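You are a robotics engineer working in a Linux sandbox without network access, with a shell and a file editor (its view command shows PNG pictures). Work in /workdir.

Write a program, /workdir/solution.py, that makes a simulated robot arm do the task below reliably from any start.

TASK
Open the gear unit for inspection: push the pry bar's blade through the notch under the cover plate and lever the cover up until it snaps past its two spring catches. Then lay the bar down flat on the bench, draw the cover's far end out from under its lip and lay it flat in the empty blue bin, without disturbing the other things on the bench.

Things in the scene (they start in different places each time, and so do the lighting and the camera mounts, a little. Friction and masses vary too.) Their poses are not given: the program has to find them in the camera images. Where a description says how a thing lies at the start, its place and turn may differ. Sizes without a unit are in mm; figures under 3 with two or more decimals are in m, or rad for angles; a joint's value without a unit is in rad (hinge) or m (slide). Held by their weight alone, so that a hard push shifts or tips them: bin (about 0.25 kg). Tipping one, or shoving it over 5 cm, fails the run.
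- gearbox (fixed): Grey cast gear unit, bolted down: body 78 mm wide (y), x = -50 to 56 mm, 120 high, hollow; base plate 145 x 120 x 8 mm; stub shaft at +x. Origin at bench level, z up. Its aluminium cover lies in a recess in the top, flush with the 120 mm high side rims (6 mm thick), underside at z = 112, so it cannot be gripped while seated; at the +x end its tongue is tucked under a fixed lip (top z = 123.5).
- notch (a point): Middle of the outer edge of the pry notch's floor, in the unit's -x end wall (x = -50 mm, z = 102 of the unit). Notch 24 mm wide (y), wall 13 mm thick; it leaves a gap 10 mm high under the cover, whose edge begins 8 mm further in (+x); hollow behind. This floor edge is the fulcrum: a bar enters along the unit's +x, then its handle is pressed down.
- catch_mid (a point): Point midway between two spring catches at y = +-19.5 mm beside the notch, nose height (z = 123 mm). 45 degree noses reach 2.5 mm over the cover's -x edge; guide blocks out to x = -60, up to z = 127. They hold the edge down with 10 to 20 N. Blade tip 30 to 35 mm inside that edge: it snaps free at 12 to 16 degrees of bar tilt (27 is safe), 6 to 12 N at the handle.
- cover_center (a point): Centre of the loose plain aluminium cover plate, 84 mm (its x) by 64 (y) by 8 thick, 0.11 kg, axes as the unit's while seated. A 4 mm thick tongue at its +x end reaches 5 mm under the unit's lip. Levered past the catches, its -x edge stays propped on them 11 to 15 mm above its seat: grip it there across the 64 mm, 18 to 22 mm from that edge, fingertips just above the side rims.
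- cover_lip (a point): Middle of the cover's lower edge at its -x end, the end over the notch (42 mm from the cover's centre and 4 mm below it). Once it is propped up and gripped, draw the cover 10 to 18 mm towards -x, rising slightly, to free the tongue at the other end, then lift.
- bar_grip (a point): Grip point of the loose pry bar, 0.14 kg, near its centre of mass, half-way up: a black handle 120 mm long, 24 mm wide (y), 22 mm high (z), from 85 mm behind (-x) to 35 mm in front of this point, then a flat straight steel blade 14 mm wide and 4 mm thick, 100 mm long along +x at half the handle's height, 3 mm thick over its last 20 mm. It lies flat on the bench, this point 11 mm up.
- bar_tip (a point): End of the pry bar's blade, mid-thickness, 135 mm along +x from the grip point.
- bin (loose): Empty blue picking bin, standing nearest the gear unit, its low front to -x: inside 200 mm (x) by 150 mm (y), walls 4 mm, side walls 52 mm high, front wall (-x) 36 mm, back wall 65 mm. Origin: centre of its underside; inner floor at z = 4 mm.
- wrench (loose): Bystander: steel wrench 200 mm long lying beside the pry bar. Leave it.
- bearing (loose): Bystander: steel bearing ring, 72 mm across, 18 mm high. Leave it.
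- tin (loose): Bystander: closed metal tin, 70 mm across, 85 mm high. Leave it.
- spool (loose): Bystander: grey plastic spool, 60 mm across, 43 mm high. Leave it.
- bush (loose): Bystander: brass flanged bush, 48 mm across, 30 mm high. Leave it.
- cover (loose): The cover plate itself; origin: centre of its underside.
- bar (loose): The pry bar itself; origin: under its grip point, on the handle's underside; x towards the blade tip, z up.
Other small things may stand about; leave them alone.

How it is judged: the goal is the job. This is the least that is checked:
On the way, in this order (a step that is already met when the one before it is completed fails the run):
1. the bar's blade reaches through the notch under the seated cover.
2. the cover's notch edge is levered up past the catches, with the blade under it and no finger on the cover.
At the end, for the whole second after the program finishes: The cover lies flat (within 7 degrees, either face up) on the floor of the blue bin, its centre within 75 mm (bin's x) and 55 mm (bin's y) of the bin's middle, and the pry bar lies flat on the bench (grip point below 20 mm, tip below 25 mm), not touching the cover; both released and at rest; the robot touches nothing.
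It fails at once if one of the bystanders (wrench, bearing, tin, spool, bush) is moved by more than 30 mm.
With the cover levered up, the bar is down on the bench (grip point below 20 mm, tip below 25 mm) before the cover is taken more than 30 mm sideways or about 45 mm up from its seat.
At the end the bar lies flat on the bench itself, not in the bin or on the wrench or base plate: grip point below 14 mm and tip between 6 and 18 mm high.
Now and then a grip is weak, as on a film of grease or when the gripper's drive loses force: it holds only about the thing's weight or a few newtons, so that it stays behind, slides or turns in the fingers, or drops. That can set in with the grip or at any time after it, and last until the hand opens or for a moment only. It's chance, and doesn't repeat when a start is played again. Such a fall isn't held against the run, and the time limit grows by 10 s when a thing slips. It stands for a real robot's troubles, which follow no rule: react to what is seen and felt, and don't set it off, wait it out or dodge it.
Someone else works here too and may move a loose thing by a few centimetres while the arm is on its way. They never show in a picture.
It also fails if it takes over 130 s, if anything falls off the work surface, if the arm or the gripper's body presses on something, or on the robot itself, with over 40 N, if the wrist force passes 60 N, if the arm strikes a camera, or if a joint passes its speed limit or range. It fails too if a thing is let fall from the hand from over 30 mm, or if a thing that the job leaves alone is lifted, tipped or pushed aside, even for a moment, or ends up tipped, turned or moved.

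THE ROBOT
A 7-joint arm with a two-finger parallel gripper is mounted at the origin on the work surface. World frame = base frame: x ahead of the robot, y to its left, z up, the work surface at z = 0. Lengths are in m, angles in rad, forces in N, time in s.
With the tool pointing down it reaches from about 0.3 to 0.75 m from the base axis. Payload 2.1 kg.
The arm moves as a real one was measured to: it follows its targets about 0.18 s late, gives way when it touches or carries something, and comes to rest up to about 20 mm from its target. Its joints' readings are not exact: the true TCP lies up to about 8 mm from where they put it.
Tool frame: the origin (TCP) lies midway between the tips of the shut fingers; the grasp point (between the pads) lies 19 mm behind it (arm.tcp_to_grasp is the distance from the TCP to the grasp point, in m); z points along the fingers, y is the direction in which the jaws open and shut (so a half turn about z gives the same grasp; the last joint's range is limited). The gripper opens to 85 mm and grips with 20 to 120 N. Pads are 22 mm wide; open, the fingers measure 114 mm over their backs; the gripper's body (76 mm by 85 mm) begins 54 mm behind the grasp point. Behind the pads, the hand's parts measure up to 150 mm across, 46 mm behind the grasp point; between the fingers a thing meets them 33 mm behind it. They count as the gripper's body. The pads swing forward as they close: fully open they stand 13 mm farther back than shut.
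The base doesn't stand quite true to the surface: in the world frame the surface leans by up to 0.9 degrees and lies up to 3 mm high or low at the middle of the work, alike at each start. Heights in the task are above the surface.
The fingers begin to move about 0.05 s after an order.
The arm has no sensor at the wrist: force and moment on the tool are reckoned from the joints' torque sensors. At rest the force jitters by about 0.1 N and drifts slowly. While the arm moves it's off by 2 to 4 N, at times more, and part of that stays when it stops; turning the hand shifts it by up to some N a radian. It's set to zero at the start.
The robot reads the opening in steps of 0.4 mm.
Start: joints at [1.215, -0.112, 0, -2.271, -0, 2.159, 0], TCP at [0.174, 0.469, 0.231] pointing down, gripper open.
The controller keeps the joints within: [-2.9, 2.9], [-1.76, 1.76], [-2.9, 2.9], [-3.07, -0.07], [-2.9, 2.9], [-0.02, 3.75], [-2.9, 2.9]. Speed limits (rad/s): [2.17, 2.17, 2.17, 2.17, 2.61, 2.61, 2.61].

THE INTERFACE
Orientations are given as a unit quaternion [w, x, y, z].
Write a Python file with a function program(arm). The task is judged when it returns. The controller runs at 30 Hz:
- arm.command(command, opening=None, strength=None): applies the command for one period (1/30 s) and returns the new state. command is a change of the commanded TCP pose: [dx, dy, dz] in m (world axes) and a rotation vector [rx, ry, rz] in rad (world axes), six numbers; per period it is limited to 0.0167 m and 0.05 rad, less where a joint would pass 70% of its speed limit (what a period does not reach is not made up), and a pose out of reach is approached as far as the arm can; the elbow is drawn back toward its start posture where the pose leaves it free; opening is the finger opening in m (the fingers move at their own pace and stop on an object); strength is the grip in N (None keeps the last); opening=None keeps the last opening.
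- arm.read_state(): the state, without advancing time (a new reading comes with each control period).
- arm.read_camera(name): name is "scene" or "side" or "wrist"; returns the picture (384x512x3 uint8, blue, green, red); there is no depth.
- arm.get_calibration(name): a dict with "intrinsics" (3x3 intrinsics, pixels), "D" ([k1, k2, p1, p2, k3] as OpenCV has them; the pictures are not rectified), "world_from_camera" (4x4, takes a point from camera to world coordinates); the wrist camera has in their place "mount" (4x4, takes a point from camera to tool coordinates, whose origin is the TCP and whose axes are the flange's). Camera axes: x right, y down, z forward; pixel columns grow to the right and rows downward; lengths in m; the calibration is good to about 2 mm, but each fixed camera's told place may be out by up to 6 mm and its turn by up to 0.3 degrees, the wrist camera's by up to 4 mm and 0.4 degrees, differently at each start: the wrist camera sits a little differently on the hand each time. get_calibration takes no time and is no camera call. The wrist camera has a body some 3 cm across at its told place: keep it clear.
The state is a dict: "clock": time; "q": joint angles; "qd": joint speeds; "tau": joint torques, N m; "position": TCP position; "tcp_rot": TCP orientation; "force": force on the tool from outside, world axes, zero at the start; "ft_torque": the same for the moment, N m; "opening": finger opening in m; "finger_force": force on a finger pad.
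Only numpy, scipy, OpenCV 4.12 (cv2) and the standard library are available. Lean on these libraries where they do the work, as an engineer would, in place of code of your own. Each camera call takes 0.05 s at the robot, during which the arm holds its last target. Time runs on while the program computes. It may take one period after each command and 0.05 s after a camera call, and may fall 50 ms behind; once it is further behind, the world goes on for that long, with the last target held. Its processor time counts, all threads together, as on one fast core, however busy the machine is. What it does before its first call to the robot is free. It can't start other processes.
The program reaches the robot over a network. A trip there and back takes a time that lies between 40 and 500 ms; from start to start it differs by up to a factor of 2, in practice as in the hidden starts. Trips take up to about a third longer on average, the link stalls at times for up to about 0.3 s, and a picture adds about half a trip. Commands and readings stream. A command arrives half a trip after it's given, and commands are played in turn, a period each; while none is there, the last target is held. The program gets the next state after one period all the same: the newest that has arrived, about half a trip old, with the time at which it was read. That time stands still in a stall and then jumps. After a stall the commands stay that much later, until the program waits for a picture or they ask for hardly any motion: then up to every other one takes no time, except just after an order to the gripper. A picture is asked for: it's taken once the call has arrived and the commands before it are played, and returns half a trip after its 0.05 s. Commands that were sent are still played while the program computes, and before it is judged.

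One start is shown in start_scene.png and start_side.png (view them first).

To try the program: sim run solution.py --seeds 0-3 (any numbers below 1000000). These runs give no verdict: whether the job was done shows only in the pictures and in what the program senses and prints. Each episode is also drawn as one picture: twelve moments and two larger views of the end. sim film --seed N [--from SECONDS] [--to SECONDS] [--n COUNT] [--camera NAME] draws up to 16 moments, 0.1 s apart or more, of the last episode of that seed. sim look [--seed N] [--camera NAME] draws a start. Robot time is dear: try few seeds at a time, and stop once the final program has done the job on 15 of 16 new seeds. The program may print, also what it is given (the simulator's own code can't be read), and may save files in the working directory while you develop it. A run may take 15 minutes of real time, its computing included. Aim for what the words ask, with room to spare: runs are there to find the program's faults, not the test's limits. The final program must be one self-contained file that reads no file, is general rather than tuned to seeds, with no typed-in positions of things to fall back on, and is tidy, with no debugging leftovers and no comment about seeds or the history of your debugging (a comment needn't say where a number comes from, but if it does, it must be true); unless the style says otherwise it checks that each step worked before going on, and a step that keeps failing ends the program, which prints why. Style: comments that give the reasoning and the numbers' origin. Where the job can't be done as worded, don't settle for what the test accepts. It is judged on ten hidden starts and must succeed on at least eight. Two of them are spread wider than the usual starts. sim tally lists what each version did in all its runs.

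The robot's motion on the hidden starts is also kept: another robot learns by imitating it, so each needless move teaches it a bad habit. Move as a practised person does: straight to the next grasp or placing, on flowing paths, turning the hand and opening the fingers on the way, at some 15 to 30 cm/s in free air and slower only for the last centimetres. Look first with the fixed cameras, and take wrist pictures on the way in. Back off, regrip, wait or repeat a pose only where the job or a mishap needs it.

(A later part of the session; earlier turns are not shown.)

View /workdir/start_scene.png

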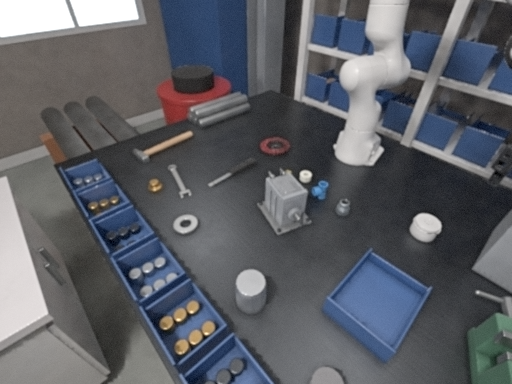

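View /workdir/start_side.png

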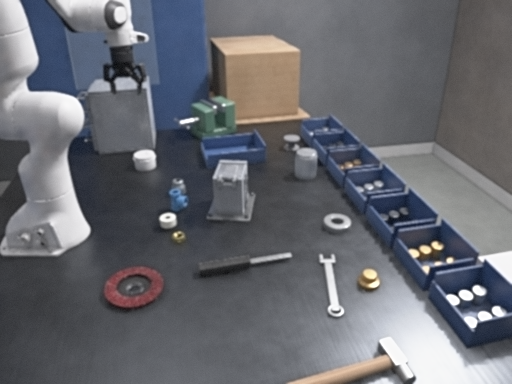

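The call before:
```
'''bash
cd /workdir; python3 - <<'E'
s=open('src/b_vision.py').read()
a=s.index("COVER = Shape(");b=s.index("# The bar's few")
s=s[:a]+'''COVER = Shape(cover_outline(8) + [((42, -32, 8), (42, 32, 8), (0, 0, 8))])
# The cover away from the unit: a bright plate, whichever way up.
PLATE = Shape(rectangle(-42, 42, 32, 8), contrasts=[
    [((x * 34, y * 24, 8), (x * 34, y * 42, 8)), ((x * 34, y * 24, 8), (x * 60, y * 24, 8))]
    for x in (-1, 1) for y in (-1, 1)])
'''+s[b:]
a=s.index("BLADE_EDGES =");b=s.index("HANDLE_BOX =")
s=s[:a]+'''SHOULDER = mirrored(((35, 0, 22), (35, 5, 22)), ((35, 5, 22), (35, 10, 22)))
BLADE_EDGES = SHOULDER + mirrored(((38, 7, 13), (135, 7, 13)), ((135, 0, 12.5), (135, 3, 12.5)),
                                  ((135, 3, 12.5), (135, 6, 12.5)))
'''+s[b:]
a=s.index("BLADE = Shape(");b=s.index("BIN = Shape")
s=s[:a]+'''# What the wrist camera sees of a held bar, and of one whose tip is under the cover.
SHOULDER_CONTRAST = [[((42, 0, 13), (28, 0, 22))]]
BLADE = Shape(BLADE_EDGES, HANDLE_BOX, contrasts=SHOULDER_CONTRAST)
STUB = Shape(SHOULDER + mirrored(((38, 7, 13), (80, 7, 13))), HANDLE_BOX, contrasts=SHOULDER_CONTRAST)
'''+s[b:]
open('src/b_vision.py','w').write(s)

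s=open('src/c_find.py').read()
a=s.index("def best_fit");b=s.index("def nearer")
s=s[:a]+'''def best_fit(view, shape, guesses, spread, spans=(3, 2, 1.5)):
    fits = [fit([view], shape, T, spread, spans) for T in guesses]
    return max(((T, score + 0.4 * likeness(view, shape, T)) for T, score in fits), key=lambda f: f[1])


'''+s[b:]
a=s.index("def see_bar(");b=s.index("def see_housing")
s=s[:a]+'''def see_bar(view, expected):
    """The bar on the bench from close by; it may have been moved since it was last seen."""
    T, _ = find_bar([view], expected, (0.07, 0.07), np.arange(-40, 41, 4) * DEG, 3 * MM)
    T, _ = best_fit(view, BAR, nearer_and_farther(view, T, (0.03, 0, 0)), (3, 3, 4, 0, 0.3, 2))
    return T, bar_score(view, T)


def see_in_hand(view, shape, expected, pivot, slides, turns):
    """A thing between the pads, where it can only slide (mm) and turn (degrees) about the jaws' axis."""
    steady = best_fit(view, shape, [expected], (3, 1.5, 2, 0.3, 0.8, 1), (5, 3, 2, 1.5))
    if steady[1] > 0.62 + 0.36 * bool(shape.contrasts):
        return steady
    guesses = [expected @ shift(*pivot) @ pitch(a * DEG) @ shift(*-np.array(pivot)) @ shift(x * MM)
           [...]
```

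View /workdir/o.png

```text
seed 1: ran (53.5 s, 2.32 s of it while the program computed)
  peaks (forces smoothed over 0.04 s; joint_speed as a share of its limit): {'wrist_N': 31.65, 'joint_speed': 0.69}
  printed:
      1.1 find_bar [428.5, -187.0, -0.0, 0.0, -0.0, -32.1] rel  s=0.98 418ms
    plan along -25 lean 18 skew -21 gap 12
          look: off aim [-0.4, 1.1, 2.5, 0.2, -0.0, 0.0] qd 0.108 F [-0.4, 3.7, 1.7] q7 -2.45 q4 -2.81 op 42.2
      5.7 see_bar [426.7, -185.8, -2.3, 0.0, -0.0, -31.9] rel [-2.1, 0.0, -2.3, 0.0, -0.0, 0.2] s=1.16 51ms
          look: off aim [1.3, -0.3, -6.6, -0.3, -0.0, 0.9] qd 0.057 F [-2.8, 3.3, -0.4] q7 1.17 q4 -1.70 op 21.5
     11.6 see_held_bar [657.7, 8.6, 136.5, -0.0, 0.3, 90.7] rel [0.4, 0.6, 0.2, -0.0, -0.0, 0.4] s=1.13 4ms
     11.6 see_housing [643.3, 154.1, 2.1, -0.1, -0.4, 108.6] rel [-1.9, -0.3, 2.1, -0.1, -0.4, -1.8] s=0.64 17ms
          look: off aim [-0.9, -2.0, 0.0, -0.1, -0.1, -0.1] qd 0.004 F [-3.3, 0.8, 0.2] q7 1.11 q4 -1.52 op 20.7
     15.4 see_housing [642.7, 156.0, -0.2, 0.0, -0.6, 109.1] rel [2.0, -0.0, -2.3, 0.1, -0.1, 0.5] s=0.59 15ms
     15.4 see_cover [643.3, 155.1, 111.8, 0.0, -0.6, 109.2] rel [-0.0, -0.2, 112.0, 0.0, -0.0, 0.1] s=0.36 3ms
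          RISE -0.0
          look: off aim [-0.8, -1.6, 0.2, -0.0, -0.1, -0.1] qd 0.000 F [-3.4, 0.5, -0.7] q7 1.11 q4 -1.52 op 20.7
     15.8 see_housing [642.0, 157.6, 1.2, 0.1, -0.4, 108.8] rel [3.7, 0.1, -1.0, 0.2, 0.0, 0.2] s=0.56 15ms
     15.8 see_bar_in_notch [652.3, 12.6, 75.1, 4.4, -10.8, 86.9] rel [-140.0, 37.3, 74.8, 4.1, -10.4, -21.8] s=1.15 23ms
    The cover did not come up; taking a new grip on the bar.
    The bar slipped out of the hand.
     20.0 find_bar [526.2, -326.0, -0.0, 0.0, 0.0, 75.7] rel  s=0.67 407ms
          look: off aim [-1.0, 0.0, 2.7, 0.1, -0.2, 0.1] qd 0.004 F [-4.1, 4.9, 2.3] q7 0.92 q4 -1.76 op 42.2
     23.2 see_bar [542.5, -366.0, -4.0, -0.0, -0.0, 88.0] rel [-34.8, -25.6, -4.0, -0.0, -0.0, 12.4] s=0.79 57ms
          look: off aim [-1.6, -63.8, 7.0, -3.6, -1.7, 0.3] qd 0.017 F [-6.1, -20.8, 3.7] q7 1.28 q4 -1.74 op 22.2
     28.1 see_held_bar [651.9, -70.6, 147.0, -1.8, 18.2, 87.6] rel [-16.5, 0.1, -3.3, 0.0, 15.1, 0.1] s=0.45 70ms
    The bar has shifted in the hand; setting it down for a new grip.
          look: off aim [7.0, 72.7, 22.2, 3.2, 3.3, -0.6] qd 0.001 F [-3.0, 5.6, 15.6] q7 0.77 q4 -1.37 op 42.2
     34.0 see_bar [632.2, -72.5, -2.5, -0.0, 0.0, 112.1] rel [66.4, -32.9, -0.2, -0.0, 0.0, -5.5] s=0.79 55ms
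          look: off aim [3.7, 64.3, -8.2, 2.5, 2.9, -0.5] qd 0.001 F [-4.3, 1.4, -0.9] q7 0.92 q4 -1.56 op 42.2
     35.6 see_bar [635.3, -70.3, 2.7, 0.0, -0.0, 114.6] rel [0.8, -3.7, 5.2, -0.0, -0.0, 2.6] s=0.86 55ms
          look: off aim [-0.8, 0.3, 0.0, 0.1, 0.2, 0.0] qd 0.001 F [-2.6, 2.0, -1.1] q7 0.81 q4 -1.54 op 42.2
     38.4 see_bar [651.9, -34.7, 5.9, 0.0, 0.0, 73.5] rel [25.4, -30.0, 3.2, -0.0, 0.0, -41.1] s=1.00 47ms
          look: off aim [-0.6, -0.8, 0.6, -0.1, -0.0, 0.1] qd 0.001 F [-4.2, 3.0, -1.6] q7 1.30 q4 -1.72 op 25.2
     42.4 see_held_bar [652.4, -13.1, 150.2, 0.1, -21.3, 87.6] rel [-8.1, 0.1, 5.8, 0.0, -21.0, -0.0] s=0.58 67ms
    The bar has shifted in the hand; setting it down for a new grip.
          look: off aim [0.7, -0.8, 2.2, 0.0, 0.1, -0.0] qd 0.003 F [-4.8, 2.7, 3.2] q7 0.85 q4 -1.48 op 42.2
     45.2 see_bar [622.6, -176.6, 5.4, -0.0, 0.0, 141.8] rel [-11.1, 14.5, 7.6, -0.0, 0.0, 39.1] s=0.74 48ms
          look: off aim [0.3, -0.2, -0.8, -0.0, 0.2, 0.0] qd 0.013 F [-2.7, 1.2, -0.2] q7 0.35 q4 -1.22 op 42.2
     46.8 see_bar [666.7, -217.8, 5.5, -0.0, 0.0, 141.6] rel [-60.1, 5.1, 0.1, -0.0, -0.0, -0.1] s=0.67 44ms
     48.8 find_bar [581.3, 190.3, -0.0, -0.0, 0.0, -74.8] rel  s=0.61 366ms
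    Stopped: the arm ran into something on its way.
seed 2: ran (15.12 s, 0.88 s of it while the program computed)
  peaks (forces smoothed over 0.04 s; joint_speed as a share of its limit): {'wrist_N': 7.17, 'joint_speed': 0.54}; upsets: ['bar was moved 19 mm at 5.1 s']
  printed:
      1.1 find_bar [630.7, -215.0, 0.0, 0.0, -0.0, 65.4] rel  s=1.14 467ms
    plan along 12 lean 18 skew 0 gap 287
          look: off aim [1.4, 0.2, -1.6, -0.1, 0.1, 0.0] qd 0.083 F [-1.0, 0.3, 1.3] q7 1.21 q4 -1.73 op 42.2
      6.2 see_bar [646.6, -235.7, 2.4, -0.0, -0.0, 65.6] rel [-12.1, -23.1, 2.4, -0.0, -0.0, 0.2] s=1.16 55ms
          look: off aim [-2.3, 0.2, 0.7, 0.1, 0.0, 0.0] qd 0.002 F [-0.6, -1.3, -2.7] q7 1.19 q4 -2.26 op 21.1
     10.2 see_held_bar [497.9, -149.7, 144.6, 0.0, -0.4, 73.5] rel [-0.0, 0.0, 0.9, -0.0, -0.3, 0.0] s=1.13 3ms
     10.2 see_housing [554.4, 15.1, 1.0, -0.1, 0.1, 71.9] rel [-11.4, -4.9, 1.0, -0.1, 0.1, -1.5] s=0.64 15ms
          look: off aim [-0.0, -2.0, -0.1, -0.2, -0.2, -0.0] qd 0.009 F [-2.0, -0.3, -2.2] q7 0.75 q4 -2.20 op 21.1
     13.7 see_housing [553.8, 18.5, -2.1, -0.1, -0.1, 72.0] rel [3.1, 1.6, -3.1, 0.0, -0.2, 0.1] s=0.60 18ms
     13.7 see_cover [554.3, 19.1, 119.6, -0.1, 11.1, 72.3] rel [0.9, -0.6, 121.7, 0.0, 11.2, 0.3] s=0.55 12ms
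          RISE 17.9
    Traceback (most recent call last):
      File "/workdir/devrun.py", line 1387, in program
        try: _program(arm)
             ~~~~~~~~^^^^^
      File "/workdir/devrun.py", line 1349, in program
        Job(Robot(arm)).run()
        ~~~~~~~~~~~~~~~~~~~^^
      File "/workdir/devrun.py", line 988, in run
        self.put_bar_away()
        ~~~~~~~~~~~~~~~~~^^
      File "/workdir/devrun.py", line 1212, in put_bar_away
        if self.lay_bar_down(self.way_out() if self.hanging else [(above(robot.aim, 0.14), FAST)]):
                             ~~~~~~~~~~~~^^
      File "/workdir/devrun.py", line 1084, in way_out
        first = [(self.at_notch(depth - 10 * MM, 1.5 * MM, elevation(bar) / 2), NEAR)] * (depth > 20 * MM)
                ~~~~~~~~~~~~~~~~~~~~~~~~~~~~~~~~~~~~~~~~~~~~~~~~~~~~~~~~~~~~~~~~~~~~~~~^~~~~~~~~~~~~~~~~~~
    TypeError: can't multiply sequence by non-int of type 'numpy.bool'
    
seed 3: ran (16.1 s, 0.87 s of it while the program computed)
  peaks (forces smoothed over 0.04 s; joint_speed as a share of its limit): {'wrist_N': 6.41, 'joint_speed': 0.51}; upsets: ['bar was moved 25 mm at 5.1 s']
  printed:
      1.5 find_bar [546.6, -282.8, 0.0, -0.0, -0.0, -161.1] rel  s=1.08 429ms
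    plan along 12 lean 18 skew 0 gap 167
          look: off aim [0.9, 1.7, -0.7, 0.2, 0.0, -0.0] qd 0.034 F [-0.0, -0.2, 1.0] q7 -0.76 q4 -1.71 op 42.2
      6.6 see_bar [532.8, -267.0, 2.6, -0.0, 0.0, -161.1] rel [7.9, -19.5, 2.6, -0.0, 0.0, 0.0] s=1.16 51ms
          look: off aim [-0.1, -0.5, -0.8, 0.1, 0.2, -0.1] qd 0.029 F [-1.2, -3.2, -2.7] q7 0.96 q4 -1.92 op 21.1
     11.0 see_held_bar [573.8, -123.6, 142.3, 0.1, -0.2, 95.0] rel [-0.6, 0.1, 0.1, -0.0, -0.0, -0.1] s=1.14 4ms
     11.0 see_housing [558.5, 53.0, 2.2, 0.0, 0.1, 92.4] rel [-5.7, -0.5, 2.2, 0.0, 0.1, -2.8] s=0.67 17ms
          look: off aim [-0.7, -2.7, -1.6, -0.3, -0.2, 0.1] qd 0.010 F [-2.6, -1.7, -4.3] q7 0.75 q4 -1.87 op 21.1
     14.7 see_housing [556.9, 54.6, 2.2, 0.3, 0.3, 93.5] rel [1.7, 1.6, -0.0, 0.2, 0.2, 1.1] s=0.74 15ms
     14.7 see_cover [557.8, 56.9, 120.8, 0.3, 8.4, 93.8] rel [1.5, -0.5, 118.6, 0.0, 8.0, 0.2] s=0.59 8ms
          RISE 12.5
    Traceback (most recent call last):
      File "/workdir/devrun.py", line 1387, in program
        try: _program(arm)
             ~~~~~~~~^^^^^
      File "/workdir/devrun.py", line 1349, in program
        Job(Robot(arm)).run()
        ~~~~~~~~~~~~~~~~~~~^^
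      File "/workdir/devrun.py", line 988, in run
        self.put_bar_away()
        ~~~~~~~~~~~~~~~~~^^
      File "/workdir/devrun.py", line 1212, in put_bar_away
        if self.lay_bar_down(self.way_out() if self.hanging else [(above(robot.aim, 0.14), FAST)]):
                             ~~~~~~~~~~~~^^
      File "/workdir/devrun.py", line 1084, in way_out
        first = [(self.at_notch(depth - 10 * MM, 1.5 * MM, elevation(bar) / 2), NEAR)] * (depth > 20 * MM)
                ~~~~~~~~~~~~~~~~~~~~~~~~~~~~~~~~~~~~~~~~~~~~~~~~~~~~~~~~~~~~~~~~~~~~~~~^~~~~~~~~~~~~~~~~~~
    TypeError: can't multiply sequence by non-int of type 'numpy.bool'
    
seed 4: ran (36.25 s, 1.52 s of it while the program computed)
  peaks (forces smoothed over 0.04 s; joint_speed as a share of its limit): {'wrist_N': 17.27, 'joint_speed': 0.38}
  printed:
      1.1 find_bar [384.7, -333.0, -0.0, 0.0, 0.0, -24.0] rel  s=0.98 408ms
    plan along 12 lean 18 skew 0 gap 206
          look: off aim [-0.5, 2.4, 2.1, 0.4, -0.4, -0.1] qd 0.058 F [2.6, -0.6, 1.4] q7 2.31 q4 -2.56 op 42.2
      6.7 see_bar [396.3, -334.0, -3.0, -0.0, -0.0, -23.6] rel [11.1, 3.8, -3.0, -0.0, -0.0, 0.4] s=1.16 59ms
          look: off aim [-0.4, -1.7, -1.8, -0.3, -0.3, 0.2] qd 0.001 F [3.0, 2.5, -0.3] q7 1.36 q4 -1.90 op 21.5
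     11.1 see_held_bar [608.1, -147.6, 142.5, -0.3, -0.2, 73.4] rel [-0.6, 0.3, 1.2, -0.0, -0.4, 0.1] s=1.12 0ms
     11.1 see_housing [671.1, 32.5, 0.5, -0.2, -0.5, 71.5] rel [3.2, -7.6, 0.5, -0.2, -0.5, -1.5] s=0.62 15ms
          look: off aim [-0.5, -2.7, -2.5, -0.3, -0.0, -0.1] qd 0.004 F [3.5, 2.1, 0.2] q7 0.99 q4 -1.87 op 21.5
     14.6 see_housing [670.6, 35.4, 1.9, -0.3, -0.7, 71.8] rel [2.6, 1.5, 1.4, -0.0, -0.3, 0.3] s=0.63 15ms
     14.6 see_cover [669.7, 34.2, 117.1, -0.3, 3.0, 71.8] rel [-0.0, -0.0, 115.2, -0.0, 3.7, 0.0] s=0.29 11ms
          RISE 5.9
          look: off aim [-0.5, -2.6, -2.5, -0.3, -0.0, -0.1] qd 0.002 F [3.5, 1.8, 0.1] q7 0.99 q4 -1.87 op 21.5
     15.0 see_housing [670.1, 35.6, 1.6, -0.2, -0.7, 71.8] rel [2.6, 2.0, 1.2, 0.0, -0.3, 0.3] s=0.63 11ms
     15.0 see_bar_in_notch [626.4, -98.1, 66.2, 0.1, -17.0, 70.8] rel [-139.8, -0.6, 66.3, 0.3, -16.3, -1.0] s=1.13 27ms
    The cover did not come up; taking a new grip on the bar.
    The bar slipped out of the hand.
     19.0 find_bar [604.6, -210.8, 0.0, -0.0, -0.0, 101.7] rel  s=0.92 399ms
          look: off aim [0.7, -1.9, -0.6, -0.2, -0.0, 0.0] qd 0.003 F [3.8, 3.4, 2.1] q7 0.86 q4 -1.66 op 42.2
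     21.5 see_bar [610.2, -214.4, 6.3, -0.0, -0.0, 101.4] rel [-4.7, -4.7, 6.3, -0.0, -0.0, -0.3] s=1.14 55ms
          look: off aim [-0.2, 1.4, -0.2, 0.2, -0.1, -0.2] qd 0.004 F [3.5, 2.2, -2.4] q7 1.36 q4 -1.90 op 20.7
     24.5 see_held_bar [611.9, -138.5, 141.2, -0.3, -0.5, 71.6] rel [1.3, 0.7, -0.6, -0.0, 0.2, 0.4] s=1.09 3ms
     24.5 see_housing [671.1, 32.4, 2.6, -0.4, -0.9, 71.6] rel [-0.1, -0.0, 2.1, -0.2, -0.4, 0.1] s=0.62 11ms
    The blade met an edge at the notch; trying again.
          look: off aim [-0.2, -0.7, 0.6, -0.1, 0.1, 0.2] qd 0.001 F [4.2, 2.4, -1.5] q7 1.35 q4 -1.89 op 20.7
     27.5 see_held_bar [611.8, -142.8, 143.1, -0.3, -0.8, 71.8] rel [0.0, 0.0, -0.2, 0.0, 0.0, 0.0] s=1.11 0ms
     27.5 see_housing [671.5, 32.3, 2.7, -0.6, -0.9, 71.3] rel [0.1, -0.4, 0.1, -0.2, -0.0, -0.3] s=0.63 15ms
    The blade met an edge at the notch; trying again.
          look: off aim [-0.1, -0.2, -0.2, -0.0, 0.0, -0.0] qd 0.002 F [3.9, 2.3, -3.0] q7 1.35 q4 -1.90 op 20.7
     30.2 see_held_bar [611.1, -142.2, 142.5, -0.5, -0.9, 71.4] rel [-0.0, -0.1, -0.1, 0.0, 0.0, 0.1] s=1.11 0ms
     30.2 see_housing [671.7, 32.1, 5.8, -1.0, -1.3, 71.5] rel [-0.1, -0.2, 3.1, -0.4, -0.4, 0.1] s=0.66 15ms
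          look: off aim [-0.4, -1.0, -0.7, -0.1, -0.2, -0.0] qd 0.002 F [3.2, 0.7, 0.3] q7 0.95 q4 -1.87 op 20.7
     33.7 see_housing [670.6, 35.6, 2.9, -0.4, -1.2, 72.0] rel [2.8, 2.1, -2.9, 0.6, 0.1, 0.5] s=0.63 11ms
     33.7 see_cover [669.3, 33.8, 119.8, -0.4, 4.5, 71.9] rel [0.4, -0.0, 116.9, -0.0, 5.7, 0.0] s=0.28 11ms
          RISE 9.1
          look: off aim [-0.3, -2.0, -1.2, -0.3, -0.1, -0.1] qd 0.003 F [2.6, 0.1, 0.2] q7 0.91 q4 -1.86 op 20.7
     34.8 see_housing [670.6, 36.3, 2.7, -0.3, -1.3, 71.9] rel [3.6, 2.4, -3.2, 0.7, -0.0, 0.4] s=0.62 15ms
     34.8 see_cover [669.6, 34.4, 124.4, -0.3, 9.8, 72.0] rel [0.6, -0.4, 121.7, 0.0, 11.1, 0.2] s=0.44 11ms
          RISE 17.8
    Traceback (most recent call last):
      File "/workdir/devrun.py", line 1387, in program
        try: _program(arm)
             ~~~~~~~~^^^^^
      File "/workdir/devrun.py", line 1349, in program
        Job(Robot(arm)).run()
        ~~~~~~~~~~~~~~~~~~~^^
      File "/workdir/devrun.py", line 988, in run
        self.put_bar_away()
        ~~~~~~~~~~~~~~~~~^^
      File "/workdir/devrun.py", line 1212, in put_bar_away
        if self.lay_bar_down(self.way_out() if self.hanging else [(above(robot.aim, 0.14), FAST)]):
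                             ~~~~~~~~~~~~^^
      File "/workdir/devrun.py", line 1084, in way_out
        first = [(self.at_notch(depth - 10 * MM, 1.5 * MM, elevation(bar) / 2), NEAR)] * (depth > 20 * MM)
                ~~~~~~~~~~~~~~~~~~~~~~~~~~~~~~~~~~~~~~~~~~~~~~~~~~~~~~~~~~~~~~~~~~~~~~~^~~~~~~~~~~~~~~~~~~
    TypeError: can't multiply sequence by non-int of type 'numpy.bool'
    
seed 1 drawn, picture: /workdir/pics/film_57_1.png
seed 2 drawn, picture: /workdir/pics/film_57_2.png
seed 3 drawn, picture: /workdir/pics/film_57_3.png
seed 4 drawn, picture: /workdir/pics/film_57_4.png
4 run
```

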